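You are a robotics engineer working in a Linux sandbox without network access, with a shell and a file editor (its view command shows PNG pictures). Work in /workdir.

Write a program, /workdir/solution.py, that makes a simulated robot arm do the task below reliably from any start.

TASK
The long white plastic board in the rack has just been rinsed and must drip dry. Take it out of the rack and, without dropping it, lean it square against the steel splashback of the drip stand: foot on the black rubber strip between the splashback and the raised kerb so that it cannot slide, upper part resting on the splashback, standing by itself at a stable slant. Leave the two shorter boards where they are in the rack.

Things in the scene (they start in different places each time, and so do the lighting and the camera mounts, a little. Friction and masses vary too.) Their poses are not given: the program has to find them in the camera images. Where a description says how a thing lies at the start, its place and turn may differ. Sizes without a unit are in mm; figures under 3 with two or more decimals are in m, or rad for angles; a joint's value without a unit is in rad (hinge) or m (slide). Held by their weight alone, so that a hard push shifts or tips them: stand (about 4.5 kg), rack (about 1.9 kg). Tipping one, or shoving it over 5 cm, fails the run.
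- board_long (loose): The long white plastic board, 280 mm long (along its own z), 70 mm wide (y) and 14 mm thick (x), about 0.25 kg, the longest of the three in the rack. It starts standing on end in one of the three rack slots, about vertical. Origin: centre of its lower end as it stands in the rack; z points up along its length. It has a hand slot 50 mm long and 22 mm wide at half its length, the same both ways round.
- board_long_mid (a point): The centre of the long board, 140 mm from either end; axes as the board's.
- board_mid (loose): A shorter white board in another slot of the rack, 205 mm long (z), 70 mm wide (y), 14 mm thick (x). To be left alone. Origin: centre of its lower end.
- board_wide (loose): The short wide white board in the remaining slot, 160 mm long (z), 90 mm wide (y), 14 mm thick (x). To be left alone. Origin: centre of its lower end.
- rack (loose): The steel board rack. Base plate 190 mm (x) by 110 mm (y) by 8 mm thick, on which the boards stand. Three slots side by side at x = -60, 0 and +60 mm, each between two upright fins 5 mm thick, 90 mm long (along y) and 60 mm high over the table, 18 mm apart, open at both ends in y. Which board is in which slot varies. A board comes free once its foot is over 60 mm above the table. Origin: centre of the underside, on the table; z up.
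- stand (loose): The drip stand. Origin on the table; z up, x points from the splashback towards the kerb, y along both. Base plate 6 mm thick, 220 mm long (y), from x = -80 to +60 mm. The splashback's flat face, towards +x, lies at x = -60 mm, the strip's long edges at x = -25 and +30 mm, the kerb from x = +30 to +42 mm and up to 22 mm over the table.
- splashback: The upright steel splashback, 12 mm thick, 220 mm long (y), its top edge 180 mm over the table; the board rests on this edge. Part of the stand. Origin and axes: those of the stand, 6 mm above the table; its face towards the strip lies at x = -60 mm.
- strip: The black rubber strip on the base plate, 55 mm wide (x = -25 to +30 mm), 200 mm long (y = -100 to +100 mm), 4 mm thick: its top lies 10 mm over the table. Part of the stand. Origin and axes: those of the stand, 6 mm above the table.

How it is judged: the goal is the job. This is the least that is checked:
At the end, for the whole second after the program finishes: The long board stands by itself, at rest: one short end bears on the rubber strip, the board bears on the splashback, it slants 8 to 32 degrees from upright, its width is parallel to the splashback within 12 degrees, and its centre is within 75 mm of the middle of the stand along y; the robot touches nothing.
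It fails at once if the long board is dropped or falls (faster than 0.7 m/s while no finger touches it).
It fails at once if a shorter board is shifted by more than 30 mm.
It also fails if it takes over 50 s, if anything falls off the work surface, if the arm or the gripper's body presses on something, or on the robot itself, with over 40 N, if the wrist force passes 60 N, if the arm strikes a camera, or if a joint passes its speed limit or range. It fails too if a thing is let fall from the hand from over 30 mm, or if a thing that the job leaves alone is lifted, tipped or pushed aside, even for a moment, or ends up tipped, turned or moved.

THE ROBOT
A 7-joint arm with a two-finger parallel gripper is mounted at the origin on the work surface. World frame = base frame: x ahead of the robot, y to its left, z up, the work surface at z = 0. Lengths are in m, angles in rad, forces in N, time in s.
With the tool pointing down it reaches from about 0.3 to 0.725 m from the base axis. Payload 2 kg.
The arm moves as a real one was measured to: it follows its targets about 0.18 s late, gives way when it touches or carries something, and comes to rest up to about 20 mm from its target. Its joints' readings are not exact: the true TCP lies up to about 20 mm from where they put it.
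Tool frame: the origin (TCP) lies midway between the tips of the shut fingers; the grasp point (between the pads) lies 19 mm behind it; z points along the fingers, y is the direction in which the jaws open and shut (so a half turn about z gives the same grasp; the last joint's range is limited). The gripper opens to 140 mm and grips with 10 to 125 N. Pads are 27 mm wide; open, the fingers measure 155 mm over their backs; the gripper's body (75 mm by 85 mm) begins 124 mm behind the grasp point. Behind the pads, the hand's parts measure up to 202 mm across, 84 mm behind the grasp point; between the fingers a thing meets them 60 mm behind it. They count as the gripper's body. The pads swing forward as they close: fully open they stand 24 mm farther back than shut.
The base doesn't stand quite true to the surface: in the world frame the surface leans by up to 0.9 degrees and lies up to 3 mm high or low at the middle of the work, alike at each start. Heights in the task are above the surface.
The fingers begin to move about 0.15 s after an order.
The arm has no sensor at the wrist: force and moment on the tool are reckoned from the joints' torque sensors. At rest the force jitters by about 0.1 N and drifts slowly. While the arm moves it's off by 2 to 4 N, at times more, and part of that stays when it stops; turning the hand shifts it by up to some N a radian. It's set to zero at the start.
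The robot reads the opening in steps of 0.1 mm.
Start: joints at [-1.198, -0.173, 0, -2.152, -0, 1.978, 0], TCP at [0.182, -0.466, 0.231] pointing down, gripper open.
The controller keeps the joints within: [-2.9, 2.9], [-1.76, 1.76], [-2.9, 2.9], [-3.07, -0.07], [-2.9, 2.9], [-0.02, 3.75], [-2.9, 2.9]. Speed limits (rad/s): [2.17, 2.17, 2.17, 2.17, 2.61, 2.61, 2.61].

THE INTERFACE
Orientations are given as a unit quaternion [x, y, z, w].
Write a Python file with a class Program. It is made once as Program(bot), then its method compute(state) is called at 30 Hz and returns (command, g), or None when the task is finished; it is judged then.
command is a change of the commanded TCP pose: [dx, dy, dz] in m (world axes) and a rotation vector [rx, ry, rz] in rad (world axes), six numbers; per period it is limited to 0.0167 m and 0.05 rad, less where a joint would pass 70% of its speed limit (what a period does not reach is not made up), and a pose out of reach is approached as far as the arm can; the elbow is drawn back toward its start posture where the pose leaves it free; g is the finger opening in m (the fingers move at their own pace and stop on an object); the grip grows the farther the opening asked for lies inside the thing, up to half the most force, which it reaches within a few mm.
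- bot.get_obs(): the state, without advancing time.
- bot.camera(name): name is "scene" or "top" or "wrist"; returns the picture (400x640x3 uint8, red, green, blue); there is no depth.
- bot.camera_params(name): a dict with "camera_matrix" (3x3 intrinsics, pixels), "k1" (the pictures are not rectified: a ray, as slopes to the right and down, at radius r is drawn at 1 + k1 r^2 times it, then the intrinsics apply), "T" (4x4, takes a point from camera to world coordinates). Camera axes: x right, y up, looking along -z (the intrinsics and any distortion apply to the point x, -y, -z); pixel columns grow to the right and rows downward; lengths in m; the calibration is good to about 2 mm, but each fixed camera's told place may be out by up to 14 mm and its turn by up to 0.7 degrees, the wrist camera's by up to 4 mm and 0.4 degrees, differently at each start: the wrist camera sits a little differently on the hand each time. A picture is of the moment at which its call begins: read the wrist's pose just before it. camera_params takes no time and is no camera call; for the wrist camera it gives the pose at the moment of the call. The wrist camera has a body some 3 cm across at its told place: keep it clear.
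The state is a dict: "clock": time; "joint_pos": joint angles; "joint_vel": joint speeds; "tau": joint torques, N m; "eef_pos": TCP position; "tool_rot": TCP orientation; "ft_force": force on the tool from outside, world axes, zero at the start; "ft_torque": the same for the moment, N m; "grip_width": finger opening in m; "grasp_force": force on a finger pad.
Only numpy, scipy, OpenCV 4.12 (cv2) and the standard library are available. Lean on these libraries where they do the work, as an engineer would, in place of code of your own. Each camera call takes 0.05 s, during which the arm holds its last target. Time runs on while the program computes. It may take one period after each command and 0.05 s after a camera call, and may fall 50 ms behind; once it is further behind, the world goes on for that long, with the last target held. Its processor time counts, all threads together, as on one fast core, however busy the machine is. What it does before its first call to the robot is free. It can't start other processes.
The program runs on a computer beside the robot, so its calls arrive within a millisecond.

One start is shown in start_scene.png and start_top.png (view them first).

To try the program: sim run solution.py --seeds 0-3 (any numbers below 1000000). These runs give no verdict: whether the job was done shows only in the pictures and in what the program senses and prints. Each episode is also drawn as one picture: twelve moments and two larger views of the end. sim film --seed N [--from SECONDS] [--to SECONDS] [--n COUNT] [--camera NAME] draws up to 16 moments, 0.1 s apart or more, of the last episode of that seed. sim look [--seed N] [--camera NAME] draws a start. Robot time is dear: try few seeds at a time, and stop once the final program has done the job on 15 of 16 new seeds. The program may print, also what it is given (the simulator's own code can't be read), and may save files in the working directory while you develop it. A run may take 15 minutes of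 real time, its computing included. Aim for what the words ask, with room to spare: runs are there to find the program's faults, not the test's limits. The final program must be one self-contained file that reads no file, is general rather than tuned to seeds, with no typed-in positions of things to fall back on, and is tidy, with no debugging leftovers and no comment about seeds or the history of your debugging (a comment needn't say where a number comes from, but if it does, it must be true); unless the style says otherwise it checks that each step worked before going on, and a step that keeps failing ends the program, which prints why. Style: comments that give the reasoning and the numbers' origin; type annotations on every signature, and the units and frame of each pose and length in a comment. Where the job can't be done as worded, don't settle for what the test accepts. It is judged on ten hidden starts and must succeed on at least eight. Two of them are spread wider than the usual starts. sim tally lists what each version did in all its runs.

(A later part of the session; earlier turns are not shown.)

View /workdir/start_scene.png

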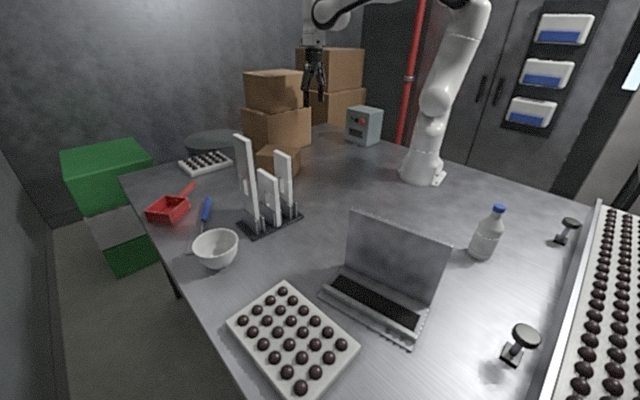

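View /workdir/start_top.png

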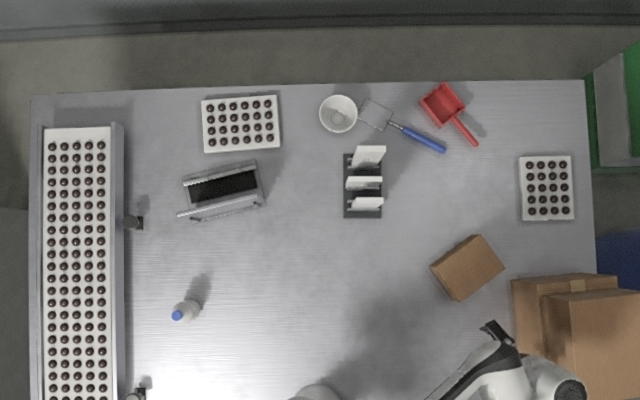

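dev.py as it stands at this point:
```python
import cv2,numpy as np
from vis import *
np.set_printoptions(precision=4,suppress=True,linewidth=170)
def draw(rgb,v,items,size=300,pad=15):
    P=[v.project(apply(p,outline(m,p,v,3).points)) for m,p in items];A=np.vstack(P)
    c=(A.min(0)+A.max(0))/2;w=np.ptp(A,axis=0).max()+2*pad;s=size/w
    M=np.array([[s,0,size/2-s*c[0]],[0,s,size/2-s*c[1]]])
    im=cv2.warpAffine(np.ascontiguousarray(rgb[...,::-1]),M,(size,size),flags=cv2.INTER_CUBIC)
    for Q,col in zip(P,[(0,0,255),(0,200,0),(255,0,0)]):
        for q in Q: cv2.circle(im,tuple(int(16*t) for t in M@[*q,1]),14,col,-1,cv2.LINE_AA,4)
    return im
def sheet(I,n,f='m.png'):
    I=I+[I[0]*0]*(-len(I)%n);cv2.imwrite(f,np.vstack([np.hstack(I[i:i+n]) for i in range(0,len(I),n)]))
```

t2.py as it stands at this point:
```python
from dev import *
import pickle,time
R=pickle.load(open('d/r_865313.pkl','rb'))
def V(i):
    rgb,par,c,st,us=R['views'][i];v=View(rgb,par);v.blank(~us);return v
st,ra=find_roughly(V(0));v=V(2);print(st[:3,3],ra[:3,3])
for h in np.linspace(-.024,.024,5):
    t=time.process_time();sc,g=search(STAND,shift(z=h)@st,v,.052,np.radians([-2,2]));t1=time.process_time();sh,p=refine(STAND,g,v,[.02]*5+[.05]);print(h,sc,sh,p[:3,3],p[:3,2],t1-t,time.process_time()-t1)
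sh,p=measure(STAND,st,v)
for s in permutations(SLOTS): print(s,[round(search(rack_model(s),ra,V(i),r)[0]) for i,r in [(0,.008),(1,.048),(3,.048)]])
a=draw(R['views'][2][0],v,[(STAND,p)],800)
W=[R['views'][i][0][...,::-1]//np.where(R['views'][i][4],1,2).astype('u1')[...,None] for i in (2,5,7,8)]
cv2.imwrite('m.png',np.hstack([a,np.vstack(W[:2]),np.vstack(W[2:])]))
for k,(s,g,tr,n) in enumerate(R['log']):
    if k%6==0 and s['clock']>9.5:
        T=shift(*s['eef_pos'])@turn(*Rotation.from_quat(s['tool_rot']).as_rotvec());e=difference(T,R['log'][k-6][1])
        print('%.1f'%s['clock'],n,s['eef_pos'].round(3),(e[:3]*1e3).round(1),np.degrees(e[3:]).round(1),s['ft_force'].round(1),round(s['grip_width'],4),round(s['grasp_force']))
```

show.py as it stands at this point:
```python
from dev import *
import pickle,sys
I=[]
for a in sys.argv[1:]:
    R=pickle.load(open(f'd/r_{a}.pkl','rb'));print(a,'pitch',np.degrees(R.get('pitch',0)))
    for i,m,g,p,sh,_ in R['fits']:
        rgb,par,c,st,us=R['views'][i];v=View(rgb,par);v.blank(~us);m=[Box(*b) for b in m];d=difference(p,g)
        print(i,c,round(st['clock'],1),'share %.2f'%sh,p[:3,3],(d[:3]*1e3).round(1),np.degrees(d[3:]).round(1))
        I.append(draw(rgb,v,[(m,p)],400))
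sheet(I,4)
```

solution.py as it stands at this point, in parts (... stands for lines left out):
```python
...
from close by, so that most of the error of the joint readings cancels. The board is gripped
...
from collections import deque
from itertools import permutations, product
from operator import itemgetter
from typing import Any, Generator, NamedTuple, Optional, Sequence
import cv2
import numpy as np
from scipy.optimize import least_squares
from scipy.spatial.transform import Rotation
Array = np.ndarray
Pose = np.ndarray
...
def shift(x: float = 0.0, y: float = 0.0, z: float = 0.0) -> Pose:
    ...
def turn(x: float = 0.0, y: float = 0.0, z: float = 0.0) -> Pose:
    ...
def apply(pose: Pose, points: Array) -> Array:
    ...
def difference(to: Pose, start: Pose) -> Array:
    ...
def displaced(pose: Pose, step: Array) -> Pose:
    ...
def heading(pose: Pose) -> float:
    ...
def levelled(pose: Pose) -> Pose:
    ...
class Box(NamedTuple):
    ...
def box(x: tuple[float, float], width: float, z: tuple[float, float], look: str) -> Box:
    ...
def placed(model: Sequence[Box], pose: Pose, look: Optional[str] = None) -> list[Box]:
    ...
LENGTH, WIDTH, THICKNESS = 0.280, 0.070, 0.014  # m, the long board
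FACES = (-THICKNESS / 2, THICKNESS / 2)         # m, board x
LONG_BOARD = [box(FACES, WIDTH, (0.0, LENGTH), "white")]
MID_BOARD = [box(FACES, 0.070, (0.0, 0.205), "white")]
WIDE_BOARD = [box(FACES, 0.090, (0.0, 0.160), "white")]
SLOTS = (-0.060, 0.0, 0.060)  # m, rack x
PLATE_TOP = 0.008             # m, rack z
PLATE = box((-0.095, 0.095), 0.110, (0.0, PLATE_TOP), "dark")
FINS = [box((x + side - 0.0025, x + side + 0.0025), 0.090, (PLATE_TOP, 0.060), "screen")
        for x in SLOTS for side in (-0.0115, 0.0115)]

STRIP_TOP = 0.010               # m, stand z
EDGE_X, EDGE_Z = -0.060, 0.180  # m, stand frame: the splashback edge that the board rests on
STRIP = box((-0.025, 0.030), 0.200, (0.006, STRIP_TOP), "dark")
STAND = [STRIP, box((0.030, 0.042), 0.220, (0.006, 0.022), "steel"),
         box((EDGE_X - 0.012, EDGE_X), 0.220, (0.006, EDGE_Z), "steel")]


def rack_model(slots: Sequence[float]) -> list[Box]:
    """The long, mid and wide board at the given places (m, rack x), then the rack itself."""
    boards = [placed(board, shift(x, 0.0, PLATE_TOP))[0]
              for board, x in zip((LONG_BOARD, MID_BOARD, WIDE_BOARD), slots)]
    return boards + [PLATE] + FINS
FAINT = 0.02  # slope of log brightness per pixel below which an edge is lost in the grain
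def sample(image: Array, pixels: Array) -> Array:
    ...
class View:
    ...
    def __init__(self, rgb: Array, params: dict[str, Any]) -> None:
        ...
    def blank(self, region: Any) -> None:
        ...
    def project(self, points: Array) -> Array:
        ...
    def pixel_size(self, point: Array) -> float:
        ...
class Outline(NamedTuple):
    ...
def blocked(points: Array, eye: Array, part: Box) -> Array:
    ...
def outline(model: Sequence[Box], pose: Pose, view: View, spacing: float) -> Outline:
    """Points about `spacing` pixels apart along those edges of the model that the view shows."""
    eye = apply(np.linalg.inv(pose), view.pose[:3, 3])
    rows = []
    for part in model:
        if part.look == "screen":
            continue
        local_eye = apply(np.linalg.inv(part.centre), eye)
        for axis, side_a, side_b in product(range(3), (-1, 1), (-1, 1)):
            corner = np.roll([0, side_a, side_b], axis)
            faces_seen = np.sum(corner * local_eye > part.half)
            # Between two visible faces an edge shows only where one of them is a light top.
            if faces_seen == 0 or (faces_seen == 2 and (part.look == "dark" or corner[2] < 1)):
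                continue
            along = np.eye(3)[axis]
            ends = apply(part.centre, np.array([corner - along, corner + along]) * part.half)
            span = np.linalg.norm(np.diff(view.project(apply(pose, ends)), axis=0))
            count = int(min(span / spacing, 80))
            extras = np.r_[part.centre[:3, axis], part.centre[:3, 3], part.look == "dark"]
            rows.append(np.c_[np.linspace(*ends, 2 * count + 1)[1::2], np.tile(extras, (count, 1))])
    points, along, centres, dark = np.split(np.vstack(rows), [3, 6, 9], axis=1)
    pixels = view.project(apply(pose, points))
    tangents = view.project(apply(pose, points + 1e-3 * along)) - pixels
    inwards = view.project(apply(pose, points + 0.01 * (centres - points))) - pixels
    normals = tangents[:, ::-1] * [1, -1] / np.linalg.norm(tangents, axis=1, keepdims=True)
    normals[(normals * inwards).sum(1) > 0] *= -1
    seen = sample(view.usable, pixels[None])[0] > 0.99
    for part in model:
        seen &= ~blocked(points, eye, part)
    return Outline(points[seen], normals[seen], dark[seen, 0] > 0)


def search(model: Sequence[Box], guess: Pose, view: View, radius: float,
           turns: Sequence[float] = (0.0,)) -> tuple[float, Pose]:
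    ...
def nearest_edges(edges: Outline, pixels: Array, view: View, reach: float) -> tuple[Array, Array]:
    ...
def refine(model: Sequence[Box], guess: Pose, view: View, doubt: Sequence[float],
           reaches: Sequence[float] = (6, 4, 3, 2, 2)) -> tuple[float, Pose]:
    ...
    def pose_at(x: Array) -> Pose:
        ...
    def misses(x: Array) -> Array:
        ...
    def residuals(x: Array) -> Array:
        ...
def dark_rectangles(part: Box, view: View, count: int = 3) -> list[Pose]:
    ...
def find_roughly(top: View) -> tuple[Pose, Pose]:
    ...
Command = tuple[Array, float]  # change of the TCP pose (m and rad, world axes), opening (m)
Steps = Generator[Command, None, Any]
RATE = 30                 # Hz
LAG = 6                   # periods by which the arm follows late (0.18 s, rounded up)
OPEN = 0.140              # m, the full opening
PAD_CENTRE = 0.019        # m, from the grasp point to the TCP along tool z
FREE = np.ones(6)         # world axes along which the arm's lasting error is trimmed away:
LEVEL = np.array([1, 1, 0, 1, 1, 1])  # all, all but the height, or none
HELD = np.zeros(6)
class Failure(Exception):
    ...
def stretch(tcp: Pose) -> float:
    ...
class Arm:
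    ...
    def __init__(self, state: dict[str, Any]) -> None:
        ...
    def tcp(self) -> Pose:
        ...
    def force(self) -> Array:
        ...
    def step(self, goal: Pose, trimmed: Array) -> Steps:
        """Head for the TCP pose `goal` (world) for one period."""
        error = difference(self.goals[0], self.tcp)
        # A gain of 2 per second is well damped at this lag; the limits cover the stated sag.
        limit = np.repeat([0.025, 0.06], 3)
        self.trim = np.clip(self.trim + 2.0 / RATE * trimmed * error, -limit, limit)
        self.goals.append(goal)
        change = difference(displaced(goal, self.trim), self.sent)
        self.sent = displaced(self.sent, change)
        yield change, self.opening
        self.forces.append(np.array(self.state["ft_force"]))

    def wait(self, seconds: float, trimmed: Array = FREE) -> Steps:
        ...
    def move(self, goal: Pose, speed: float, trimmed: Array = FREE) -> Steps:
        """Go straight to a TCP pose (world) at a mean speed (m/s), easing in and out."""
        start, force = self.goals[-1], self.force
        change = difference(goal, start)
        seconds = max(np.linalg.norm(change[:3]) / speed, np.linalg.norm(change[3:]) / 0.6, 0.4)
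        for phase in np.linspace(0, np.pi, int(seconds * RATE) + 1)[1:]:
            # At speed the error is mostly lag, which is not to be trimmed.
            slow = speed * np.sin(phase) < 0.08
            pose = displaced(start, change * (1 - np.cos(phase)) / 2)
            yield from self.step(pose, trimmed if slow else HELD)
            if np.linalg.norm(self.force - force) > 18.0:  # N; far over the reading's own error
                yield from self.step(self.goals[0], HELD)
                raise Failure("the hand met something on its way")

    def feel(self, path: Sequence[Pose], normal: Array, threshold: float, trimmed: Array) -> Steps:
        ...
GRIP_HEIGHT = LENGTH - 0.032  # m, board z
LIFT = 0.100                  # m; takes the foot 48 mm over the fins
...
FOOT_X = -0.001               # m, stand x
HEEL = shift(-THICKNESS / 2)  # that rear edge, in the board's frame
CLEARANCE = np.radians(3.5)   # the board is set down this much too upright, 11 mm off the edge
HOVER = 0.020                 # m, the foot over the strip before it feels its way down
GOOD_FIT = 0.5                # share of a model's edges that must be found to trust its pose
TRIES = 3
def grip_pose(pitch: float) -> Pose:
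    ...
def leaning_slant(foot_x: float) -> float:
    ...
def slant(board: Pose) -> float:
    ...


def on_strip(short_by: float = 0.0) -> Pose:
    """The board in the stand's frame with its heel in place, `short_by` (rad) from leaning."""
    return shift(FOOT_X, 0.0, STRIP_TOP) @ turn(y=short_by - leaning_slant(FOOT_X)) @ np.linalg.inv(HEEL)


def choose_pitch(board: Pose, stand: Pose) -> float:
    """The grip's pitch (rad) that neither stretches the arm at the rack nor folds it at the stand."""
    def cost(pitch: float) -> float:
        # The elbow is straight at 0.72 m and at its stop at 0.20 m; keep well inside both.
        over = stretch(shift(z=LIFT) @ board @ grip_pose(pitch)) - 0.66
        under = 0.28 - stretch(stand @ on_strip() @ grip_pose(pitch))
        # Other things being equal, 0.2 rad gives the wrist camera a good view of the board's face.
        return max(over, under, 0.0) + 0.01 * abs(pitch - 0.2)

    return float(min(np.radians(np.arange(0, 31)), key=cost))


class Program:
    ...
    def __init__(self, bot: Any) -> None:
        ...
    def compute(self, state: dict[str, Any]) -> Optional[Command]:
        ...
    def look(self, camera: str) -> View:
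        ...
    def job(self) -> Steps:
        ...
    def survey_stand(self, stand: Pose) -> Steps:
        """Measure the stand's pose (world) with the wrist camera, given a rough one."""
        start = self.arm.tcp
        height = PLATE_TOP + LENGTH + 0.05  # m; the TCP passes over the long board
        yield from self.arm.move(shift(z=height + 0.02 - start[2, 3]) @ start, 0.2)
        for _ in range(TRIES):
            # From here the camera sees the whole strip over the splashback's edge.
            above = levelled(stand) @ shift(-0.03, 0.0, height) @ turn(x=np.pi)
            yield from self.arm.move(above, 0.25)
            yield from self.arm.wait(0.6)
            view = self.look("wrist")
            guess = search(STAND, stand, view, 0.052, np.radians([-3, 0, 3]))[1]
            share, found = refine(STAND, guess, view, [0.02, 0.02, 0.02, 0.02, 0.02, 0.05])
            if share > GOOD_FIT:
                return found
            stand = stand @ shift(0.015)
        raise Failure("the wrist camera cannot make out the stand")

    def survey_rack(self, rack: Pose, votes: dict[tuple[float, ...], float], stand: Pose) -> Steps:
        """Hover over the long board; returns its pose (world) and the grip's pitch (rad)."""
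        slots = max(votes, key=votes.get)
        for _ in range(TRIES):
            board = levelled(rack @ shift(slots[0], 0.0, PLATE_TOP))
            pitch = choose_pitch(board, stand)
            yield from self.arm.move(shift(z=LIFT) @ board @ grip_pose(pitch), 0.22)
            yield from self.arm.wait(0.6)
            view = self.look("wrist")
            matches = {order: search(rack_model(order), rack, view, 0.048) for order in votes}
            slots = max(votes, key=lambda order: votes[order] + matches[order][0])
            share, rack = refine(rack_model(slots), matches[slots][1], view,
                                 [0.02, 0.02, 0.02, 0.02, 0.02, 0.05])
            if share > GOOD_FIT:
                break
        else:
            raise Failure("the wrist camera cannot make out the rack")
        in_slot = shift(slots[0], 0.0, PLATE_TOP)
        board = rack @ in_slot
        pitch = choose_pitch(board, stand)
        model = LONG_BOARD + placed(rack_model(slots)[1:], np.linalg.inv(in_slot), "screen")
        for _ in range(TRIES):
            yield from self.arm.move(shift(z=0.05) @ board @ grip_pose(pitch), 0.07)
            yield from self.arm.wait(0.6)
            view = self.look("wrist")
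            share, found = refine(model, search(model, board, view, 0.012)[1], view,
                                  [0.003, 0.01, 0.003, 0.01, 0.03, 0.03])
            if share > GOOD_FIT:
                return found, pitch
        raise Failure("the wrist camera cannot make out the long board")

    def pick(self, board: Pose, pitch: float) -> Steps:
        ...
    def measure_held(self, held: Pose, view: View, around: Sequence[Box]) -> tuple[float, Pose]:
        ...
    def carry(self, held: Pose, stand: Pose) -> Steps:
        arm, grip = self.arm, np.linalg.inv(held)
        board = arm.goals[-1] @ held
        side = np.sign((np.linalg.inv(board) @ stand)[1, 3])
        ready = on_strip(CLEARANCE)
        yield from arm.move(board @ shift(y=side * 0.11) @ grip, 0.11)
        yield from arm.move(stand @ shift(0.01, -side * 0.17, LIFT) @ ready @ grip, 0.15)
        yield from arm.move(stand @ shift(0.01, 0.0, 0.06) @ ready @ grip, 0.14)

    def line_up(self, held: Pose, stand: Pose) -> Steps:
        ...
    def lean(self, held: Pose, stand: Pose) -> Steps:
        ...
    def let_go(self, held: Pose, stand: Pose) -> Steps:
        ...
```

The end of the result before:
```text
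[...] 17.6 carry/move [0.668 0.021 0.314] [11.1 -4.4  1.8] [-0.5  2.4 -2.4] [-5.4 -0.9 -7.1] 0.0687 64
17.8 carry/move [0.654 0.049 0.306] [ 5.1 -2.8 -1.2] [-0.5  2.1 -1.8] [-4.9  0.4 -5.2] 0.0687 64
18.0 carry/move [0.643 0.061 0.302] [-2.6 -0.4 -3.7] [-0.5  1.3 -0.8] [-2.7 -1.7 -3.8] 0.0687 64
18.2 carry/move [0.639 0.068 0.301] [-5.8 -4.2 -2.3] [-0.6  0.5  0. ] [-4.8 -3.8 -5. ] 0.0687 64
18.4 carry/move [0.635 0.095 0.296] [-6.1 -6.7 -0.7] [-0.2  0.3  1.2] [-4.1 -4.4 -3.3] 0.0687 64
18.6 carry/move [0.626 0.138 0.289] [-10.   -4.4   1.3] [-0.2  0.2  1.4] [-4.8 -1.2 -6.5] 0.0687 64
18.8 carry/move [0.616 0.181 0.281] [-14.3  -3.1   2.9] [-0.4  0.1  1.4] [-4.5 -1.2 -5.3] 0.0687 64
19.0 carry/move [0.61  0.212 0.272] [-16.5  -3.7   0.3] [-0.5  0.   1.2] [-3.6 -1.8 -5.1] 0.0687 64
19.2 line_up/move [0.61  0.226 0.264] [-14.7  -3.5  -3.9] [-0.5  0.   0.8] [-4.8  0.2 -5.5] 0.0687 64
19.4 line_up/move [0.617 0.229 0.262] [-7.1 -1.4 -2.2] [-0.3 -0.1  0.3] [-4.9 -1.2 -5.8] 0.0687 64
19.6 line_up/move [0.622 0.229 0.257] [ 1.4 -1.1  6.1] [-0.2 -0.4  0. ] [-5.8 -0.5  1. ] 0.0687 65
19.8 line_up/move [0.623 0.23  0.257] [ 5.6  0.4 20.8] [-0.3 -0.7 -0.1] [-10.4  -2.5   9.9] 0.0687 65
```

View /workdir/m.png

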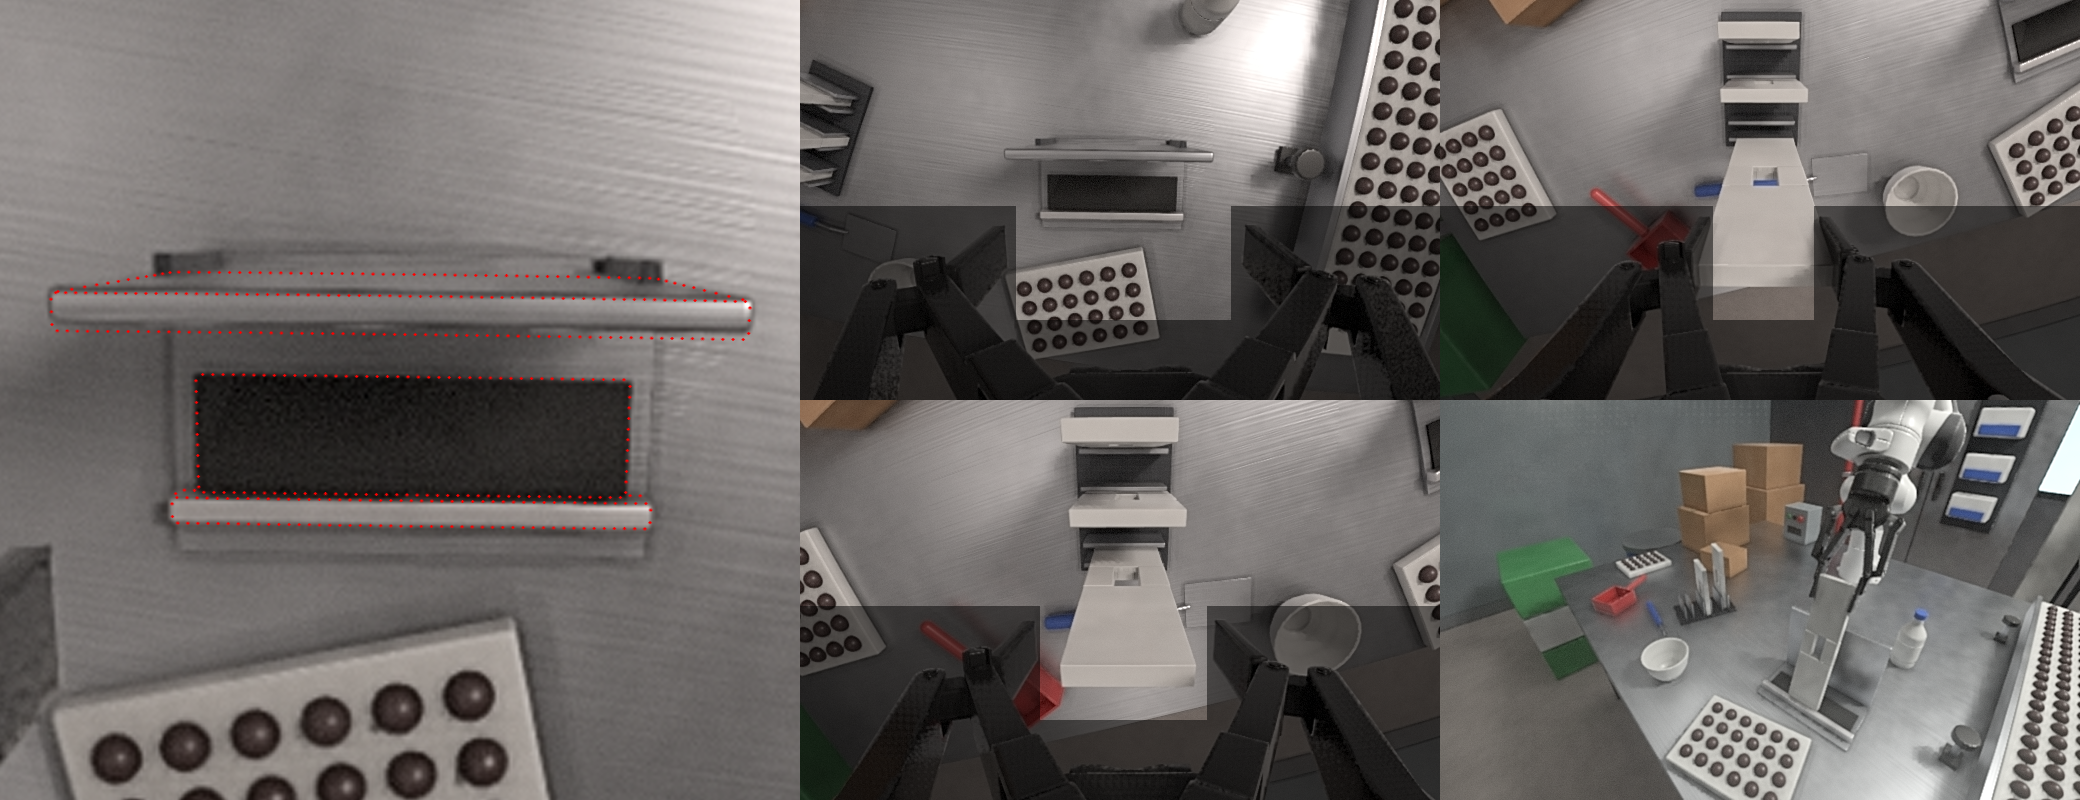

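```bash
cd /workdir; python3 - <<'E'
def rep(s,a,b):
    assert a in s,a
    return s.replace(a,b)
s=open('vis.py').read()
s=rep(s,'''STAND = [STRIP, box((0.030, 0.042), 0.220, (0.006, 0.022), "steel"),
         box((EDGE_X - 0.012, EDGE_X), 0.220, (0.006, EDGE_Z), "steel")]
''','''KERB = box((0.030, 0.042), 0.220, (0.006, 0.022), "steel")
# In the pictures the splashback's faces merge with the table. What shows is its rounded top,
# as a bright band about 10 mm wide.
SPLASHBACK = [box((-0.071, -0.061), 0.220, (0.006, 0.173), "screen"),
              box((-0.071, -0.061), 0.220, (0.173, 0.176), "steel")]
STAND = [STRIP, KERB] + SPLASHBACK
''')
s=rep(s,'''only where one of them is a light top''','''only at a board's well-lit top''')
s=rep(s,'(part.look == "dark" or corner','(part.look != "white" or corner')
open('vis.py','w').write(s)
s=open('mot.py').read()
s=rep(s,'''        # A gain of 2''','''        # Along the way of travel the error is mostly lag, which is not to be trimmed.
        travel = (goal - self.goals[0])[:3, 3]
        error[:3] -= travel * (travel @ error[:3]) / (travel @ travel + 1e-6)
        # A gain of 2''')
s=rep(s,'''            # At speed the error is mostly lag, which is not to be trimmed.
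            slow = speed * np.sin(phase) < 0.08
            pose = displaced(start, change * (1 - np.cos(phase)) / 2)
            yield from self.step(pose, trimmed if slow else HELD)
''','''            yield from self.step(displaced(start, change * (1 - np.cos(phase)) / 2), trimmed)
''')
s=rep(s,'''            guess = search(STAND, stand, view, 0.052, np.radians([-3, 0, 3]))[1]
            share, found = refine(STAND, guess, view, [0.02, 0.02, 0.02, 0.02, 0.02, 0.05])
''','''            share, found = measure(STAND, stand, view)
''')
s=rep(s,'''            matches = {order: search(rack_model(order), rack, view, 0.048) for order in votes}
            slots = max(votes, key=lambda order: votes[order] + matches[order][0])
            share, rack = refine(rack_model(slots), matches[slots][1], view,
                                 [0.02, 0.02, 0.02, 0.02, 0.02, 0.05])
''','''            slots = max(votes, key=lambda order: votes[order] + search(rack_model(order), rack, view, 0.048)[0])
            share, rack = measure(rack_model(slots), rack, view)
''')
s=rep(s,'''        slots = max(votes, key=votes.get)
''','''        slots = max(votes, key=votes.get)
        rack = shift(z=stand[2, 3]) @ rack  # both are on the table
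''')
s=rep(s,"side * 0.11) @ grip, 0.11)","side * 0.11) @ grip, 0.09)")
s=rep(s,"shift(0.01, -side * 0.17, LIFT) @ ready @ grip, 0.15","shift(0.015, -side * 0.18, LIFT) @ ready @ grip, 0.11")
s=rep(s,"shift(0.01, 0.0, 0.06) @ ready @ grip, 0.14","shift(0.015, 0.0, 0.07) @ ready @ grip, 0.11")
open('mot.py','w').write(s)
s=open('wrap.py').read()
s=rep(s,"def choose_pitch",'''_measure=measure
def measure(*a):
    r=_measure(*a); REC['fits'][-5:]=[max(REC['fits'][-5:],key=lambda f:f[4])]; return r
def choose_pitch''')
open('wrap.py','w').write(s)
E
cat > lg.py <<'E'
from dev import *
import pickle,sys
R=pickle.load(open(f'd/r_{sys.argv[1]}.pkl','rb'))
for k,(s,g,tr,n) in enumerate(R['log']):
    if k%int(sys.argv[2])==0 and any(a in n for a in sys.argv[3:]):
        T=shift(*s['eef_pos'])@turn(*Rotation.from_quat(s['tool_rot']).as_rotvec());e=difference(T,R['log'][k-6][1])
        print('%.1f'%s['clock'],n,(s['eef_pos']*1e3).round(1),(e[:3]*1e3).round(1),np.degrees(e[3:]).round(1),s['ft_force'].round(1),s['ft_torque'].round(2),round(s['grip_width'],4),round(s['grasp_force']))
E
OMP_NUM_THREADS=1 python3 t2.py | head -6
cat vis.py mot.py > solution.py; cat solution.py wrap.py > trial.py; sim run trial.py --seeds 1; id=$(ls -t d | head -1 | tr -dc 0-9); python3 show.py $id; python3 lg.py $id 4 lean let_go
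```

View /workdir/m.png

```text
[0.6445 0.2517 0.    ] [ 0.614 -0.222  0.   ]
-0.024 91.43078802872289 0.8073770491803278 [ 0.6766  0.2529 -0.0991] [-0.0663 -0.0114  0.9977] 0.022784530000000025 0.039239279999999876
-0.012 89.21083322195634 0.8073770491803278 [ 0.6766  0.2529 -0.0992] [-0.0663 -0.0114  0.9977] 0.021842730000000143 0.03812252999999988
0.0 89.54593677733143 0.7335526315789473 [0.6624 0.2342 0.0101] [-0.0258  0.007   0.9996] 0.01914163999999996 0.04210678000000012
0.012000000000000004 97.50173445226613 0.7335526315789473 [0.6624 0.2342 0.0102] [-0.0258  0.007   0.9996] 0.020833679999999966 0.04079490000000008
0.024 108.09229435490974 0.7335526315789473 [0.6623 0.2342 0.0104] [-0.0257  0.007   0.9996] 0.022119639999999885 0.03931912000000004
seed 1: ran (30.44 s, 1.88 s of it while the program computed)
  peaks (forces smoothed over 0.04 s; joint_speed as a share of its limit): {'wrist_N': 3.55, 'joint_speed': 0.4}
  printed:
    False
    wrist [-0.0017 -0.0014  0.0098] [18.8029  0.4666]
    scene [ 0.0101 -0.0087  0.0134] [20.5718 -0.121 ]
    id 865313
seed 1 drawn, picture: /workdir/pics/film_3_1.png
1 run
865313 pitch 4.0
2 wrist 4.5 share 0.70 [ 0.4673 -0.168   0.0029] [ 1.8 -2.2 -9.1] [-0.6 -0.6  0.1]
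3 wrist 7.1 share 0.82 [0.4806 0.2212 0.0131] [ 0.6  1.2 25.1] [-0.2 -1.8  0.5]
4 wrist 8.8 share 0.97 [0.4792 0.2245 0.0192] [-1.2  3.3 -1.9] [ 0.5  0.2 -0.1]
7 wrist 14.2 share 0.97 [0.4777 0.2223 0.3577] [ 1.6 -2.2  0.3] [0.8 0.4 0.1]
8 wrist 19.9 share 0.83 [ 0.4041 -0.1607  0.2742] [ 0.4  0.1 -0.2] [ 0.1  0.1 -0.1]
8 wrist 19.9 share 0.72 [ 0.4759 -0.1653  0.0018] [ 8.6  2.7 -1.2] [ 0.2 -1.2 -0.5]
9 wrist 21.0 share 0.82 [ 0.4032 -0.1607  0.2733] [ 0.2 -0.  -0.3] [0.  0.1 0. ]
9 wrist 21.0 share 0.77 [ 0.4766 -0.1654  0.0004] [ 9.3  2.6 -2.5] [ 0.3 -1.1 -0.2]
13 wrist 28.9 share 0.72 [ 0.4759 -0.1672 -0.0027] [ 4.6 -3.2 -5.6] [0.  0.1 0. ]
13 wrist 28.9 share 0.14 [ 0.4807 -0.1689  0.0094] [-0.7 -1.3 -0.2] [-0.1  0.3  0.4]
14 scene 29.0 share 0.80 [ 0.4692 -0.1392 -0.0039] [-6.1 -7.2 -6.9] [ 0.5 -0.2  0.8]
14 scene 29.0 share 0.79 [ 0.4851 -0.1488  0.0121] [10.5 -9.3  3.7] [-0.1 -1.4 -0.1]
21.1 lean/feel [ 407.3 -159.1  254.3] [-0.6  0.6  0.7] [ 0.  -0.1  0. ] [ 0.9  1.  -2.5] [0.09 1.1  0.12] 0.0687 64
21.3 lean/feel [ 407.3 -159.1  254.3] [-0.7  0.5  0.7] [ 0.  -0.1  0. ] [ 1.2  1.1 -2.5] [0.08 1.13 0.14] 0.0687 64
21.4 lean/feel [ 407.3 -159.   253.6] [-0.6  0.6  1.6] [ 0.  -0.2  0. ] [ 0.9  1.3 -2. ] [0.07 1.07 0.15] 0.0687 64
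21.5 lean/feel [ 407.1 -158.8  252.1] [-0.8  0.8  2.1] [ 0.  -0.2  0. ] [ 1.   1.9 -1.6] [0.05 1.04 0.19] 0.0687 64
21.7 lean/feel [ 406.8 -158.7  250.4] [-1.1  1.   2.3] [-0.  -0.2  0. ] [ 0.9  1.9 -1.3] [0.04 1.02 0.19] 0.0687 64
21.8 lean/feel [ 406.5 -158.5  248.8] [-1.4  1.1  2.8] [-0.  -0.3  0. ] [ 1.6  2.6 -1.5] [0.04 1.03 0.27] 0.0687 64
21.9 lean/feel [ 406.4 -158.5  247.3] [-1.5  1.2  3.2] [-0.  -0.3  0. ] [ 0.2  2.7 -1. ] [0.04 1.   0.25] 0.0687 64
22.1 lean/feel [ 406.6 -158.6  245.6] [-1.4  1.1  3.5] [-0.  -0.3  0. ] [ 0.7  2.7 -1.6] [0.06 1.04 0.26] 0.0687 64
22.2 lean/feel [ 406.9 -158.8  243.6] [-1.1  0.8  3.5] [-0.  -0.2  0. ] [ 0.4  3.  -1.6] [0.05 1.04 0.26] 0.0687 64
22.3 lean/feel [ 407.3 -159.1  241.6] [-0.6  0.6  3.5] [-0.  -0.1  0. ] [ 0.8  2.9 -1.2] [0.03 0.99 0.26] 0.0687 64
22.5 lean/feel [ 407.7 -159.3  239.5] [-0.3  0.3  3.4] [-0.  -0.1  0. ] [ 0.4  2.7 -1.2] [0.04 1.   0.25] 0.0687 64
22.6 lean/feel [ 408.1 -159.5  237.8] [0.2 0.1 3.7] [ 0.  -0.1 -0. ] [-1.2  4.   3.2] [0.23 1.12 0.4 ] 0.0687 64
22.7 lean/wait [ 408.2 -159.7  237.9] [ 0.2 -0.   5.8] [ 0.  -0.1  0. ] [-1.3  4.3  2.1] [0.26 1.31 0.43] 0.0687 64
22.9 lean/wait [ 408.3 -159.7  237.9] [ 0.3 -0.   4.3] [ 0.  -0.1 -0. ] [0.2 3.9 0.5] [0.05 0.91 0.35] 0.0687 64
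23.0 lean/wait [ 408.3 -159.6  237.9] [0.3 0.  4.3] [ 0.  -0.1 -0. ] [0.1 4.1 0.4] [0.05 0.94 0.37] 0.0687 64
23.2 lean/feel [ 408.3 -159.6  237.9] [0.4 0.  4.3] [ 0.  -0.1 -0. ] [-0.   4.2  0.6] [0.07 0.95 0.38] 0.0687 64
23.3 lean/feel [ 408.3 -159.7  237.8] [0.3 0.  4.3] [ 0.  -0.1 -0. ] [-0.1  4.2  1.2] [0.08 0.97 0.38] 0.0687 64
23.4 lean/feel [ 408.3 -160.   237.7] [ 1.4 -0.4  4.5] [0.1 0.1 0. ] [-0.7  4.5  2.4] [0.22 1.18 0.45] 0.0687 64
23.6 lean/feel [ 408.1 -160.4  237.6] [ 2.5 -0.9  4.7] [0.2 0.4 0. ] [-1.5  5.3  3.8] [0.34 1.34 0.53] 0.0687 64
23.7 lean/feel [ 407.7 -160.6  237.5] [ 3.2 -1.2  4.9] [0.3 0.5 0. ] [-1.   5.1  3.8] [0.37 1.42 0.54] 0.0687 64
23.8 lean/feel [ 406.8 -160.6  237.2] [ 3.4 -1.3  5. ] [0.3 0.6 0. ] [-0.5  4.3  3.8] [0.36 1.44 0.48] 0.0687 64
24.0 lean/feel [ 405.6 -160.5  237. ] [ 3.4 -1.2  5. ] [0.3 0.6 0. ] [-0.7  5.   3. ] [0.38 1.52 0.54] 0.0687 64
24.1 lean/feel [ 404.4 -160.3  236.7] [ 3.4 -1.1  5.1] [0.3 0.6 0.1] [-1.4  4.2  2.4] [0.38 1.59 0.44] 0.0687 64
24.2 lean/feel [ 403.2 -160.2  236.4] [ 3.3 -1.   5.1] [0.3 0.6 0.1] [-1.5  4.5  3.4] [0.35 1.54 0.48] 0.0687 64
24.4 lean/feel [ 402.1 -160.   236.1] [ 3.3 -0.9  5.2] [0.3 0.6 0.1] [-2.   5.1  3.2] [0.36 1.57 0.51] 0.0687 64
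24.5 lean/feel [ 401.6 -159.9  235.7] [ 3.9 -0.9  5.2] [0.3 0.5 0.1] [-2.3  5.1  3.3] [0.37 1.7  0.51] 0.0687 64
24.6 lean/feel [ 400.3 -159.7  235.4] [ 3.8 -0.8  5.3] [0.2 0.6 0.1] [-0.9  4.8  2.5] [0.36 1.58 0.51] 0.0687 64
24.8 lean/feel [ 399.2 -159.6  235.1] [ 3.8 -0.8  5.3] [0.2 0.6 0.1] [-1.5  4.9  3. ] [0.36 1.56 0.51] 0.0687 64
24.9 lean/feel [ 398.1 -159.4  234.8] [ 3.8 -0.7  5.4] [0.2 0.6 0.1] [-1.1  4.3  3.2] [0.35 1.56 0.48] 0.0687 64
25.0 lean/feel [ 397.  -159.2  234.5] [ 3.8 -0.6  5.5] [0.2 0.6 0.1] [-0.9  4.3  3. ] [0.37 1.62 0.49] 0.0687 64
25.2 lean/feel [ 395.8 -159.1  234.1] [ 3.8 -0.5  5.6] [0.2 0.6 0.1] [-0.5  4.7  3.9] [0.34 1.57 0.54] 0.0687 64
25.3 lean/feel [ 394.7 -158.9  233.8] [ 3.9 -0.3  5.6] [0.2 0.6 0.1] [-0.7  5.3  4.1] [0.34 1.58 0.58] 0.0687 64
25.4 lean/feel [ 394.1 -158.7  233.4] [ 4.4 -0.3  5.6] [0.1 0.6 0.1] [-0.9  5.1  3.4] [0.32 1.56 0.55] 0.0687 64
25.6 lean/feel [ 393.7 -158.7  232.8] [ 5.1 -0.3  5.4] [0.1 0.5 0.1] [0.8 5.1 1.7] [0.33 0.98 0.56] 0.0687 64
25.7 lean/feel [ 393.5 -158.5  232.4] [ 6.  -0.2  5.5] [0.1 0.4 0.1] [1.1 5.5 2.7] [0.32 1.21 0.6 ] 0.0687 64
25.8 lean/feel [ 393.2 -158.5  231.9] [ 6.9 -0.2  5.4] [0.  0.3 0. ] [2.4 5.3 0.9] [0.14 0.87 0.52] 0.0687 64
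26.0 lean/wait [ 393.  -158.5  231.4] [ 7.7 -0.3  5.4] [-0.   0.2  0. ] [3.2 4.9 0.5] [0.15 0.72 0.49] 0.0687 64
26.1 lean/wait [ 392.8 -158.5  231.1] [ 8.4 -0.4  5.3] [-0.1  0.1 -0. ] [ 3.4  3.8 -0.4] [0.09 0.61 0.38] 0.0687 64
26.2 lean/wait [ 392.7 -158.5  230.9] [ 8.3 -0.4  5.2] [-0.1 -0.  -0. ] [ 3.3  4.3 -0.7] [0.06 0.59 0.39] 0.0687 64
26.4 let_go/wait [ 392.7 -158.5  230.8] [ 8.3 -0.4  5.1] [-0.1 -0.1 -0. ] [ 3.4  4.  -0.7] [0.05 0.59 0.37] 0.0687 64
26.6 let_go/wait [ 392.7 -158.6  230.8] [ 8.3 -0.5  5.1] [-0.  -0.1 -0. ] [ 3.4  3.9 -0.9] [0.04 0.6  0.35] 0.0687 64
26.7 let_go/wait [ 392.7 -158.6  230.8] [ 8.2 -0.5  5. ] [-0.  -0.1 -0. ] [ 3.5  3.9 -0.7] [0.02 0.57 0.35] 0.0687 64
26.8 let_go/wait [ 392.7 -158.6  230.8] [ 8.2 -0.5  5. ] [ 0.  -0.1  0. ] [ 3.8  3.7 -1. ] [-0.    0.53  0.33] 0.0689 57
27.0 let_go/wait [ 392.5 -158.7  230.5] [ 8.  -0.6  4.7] [ 0.  -0.1  0. ] [ 1.5  4.  -0.1] [0.06 1.   0.39] 0.0726 0
27.1 let_go/wait [ 392.2 -159.7  231.1] [ 7.8 -1.6  5.4] [-0.1 -0.2  0. ] [1.8 3.8 0.1] [0.01 0.99 0.38] 0.0773 0
27.2 let_go/wait [ 392.2 -160.2  231.7] [ 7.7 -2.1  6. ] [-0.1 -0.3  0. ] [ 1.5  3.2 -0.1] [0.02 1.02 0.31] 0.09 0
27.4 let_go/wait [ 392.2 -160.3  231.9] [ 7.8 -2.1  6.2] [-0.1 -0.3  0. ] [ 1.2  3.4 -0.2] [0.03 1.04 0.33] 0.1232 0
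27.5 let_go/wait [ 392.3 -160.2  232. ] [ 7.8 -2.1  6.3] [-0.1 -0.4  0. ] [ 1.4  3.2 -0.6] [0.03 1.02 0.31] 0.1399 0
27.7 let_go/move [ 392.3 -160.3  232. ] [ 7.8 -2.1  6.3] [-0.1 -0.4  0.1] [ 1.4  3.1 -0.4] [0.03 1.01 0.31] 0.1399 0
27.8 let_go/move [ 392.3 -160.6  232.6] [ 8.2 -2.5  6. ] [-0.1 -0.5  0. ] [ 1.4  3.7 -0.3] [0.02 1.01 0.35] 0.1399 0
27.9 let_go/move [ 392.6 -162.   236.5] [11.3 -4.1  3.2] [-0.3 -0.9 -0.1] [ 0.9  4.6 -1.1] [0.01 1.03 0.4 ] 0.1399 0
28.1 let_go/move [ 389.7 -162.1  243.8] [13.4 -4.7 -1.6] [-0.3 -1.3 -0.2] [ 1.9  3.1 -0.8] [0.02 1.05 0.31] 0.1399 0
28.2 let_go/move [ 384.1 -161.   257.5] [14.1 -4.2 -3.1] [-0.1 -1.4 -0.2] [ 2.   4.2 -2. ] [0.05 1.18 0.41] 0.1399 0
28.3 let_go/move [ 378.1 -160.   275.2] [14.6 -3.8 -1.1] [ 0.  -1.8 -0.2] [1.7 2.7 0.7] [-0.01  0.98  0.28] 0.1399 0
28.5 let_go/move [ 372.7 -159.   291.2] [14.6 -3.4  1.7] [ 0.  -2.1 -0.2] [0.6 2.5 1.8] [-0.02  0.92  0.23] 0.1399 0
28.6 let_go/wait [ 369.  -158.4  301.8] [14.4 -3.1  4.1] [-0.  -2.4 -0.2] [0.9 3.5 0.2] [0.01 1.07 0.33] 0.1399 0
28.7 let_go/wait [ 367.7 -158.3  305.7] [13.8 -3.   6. ] [-0.1 -2.6 -0.2] [ 0.4  3.8 -1. ] [0.04 1.14 0.34] 0.1399 0
28.9 let_go/wait [ 367.5 -158.3  305.7] [13.6 -3.   6. ] [-0.2 -2.6 -0.2] [ 0.6  3.8 -1.3] [0.04 1.15 0.34] 0.1399 0
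```

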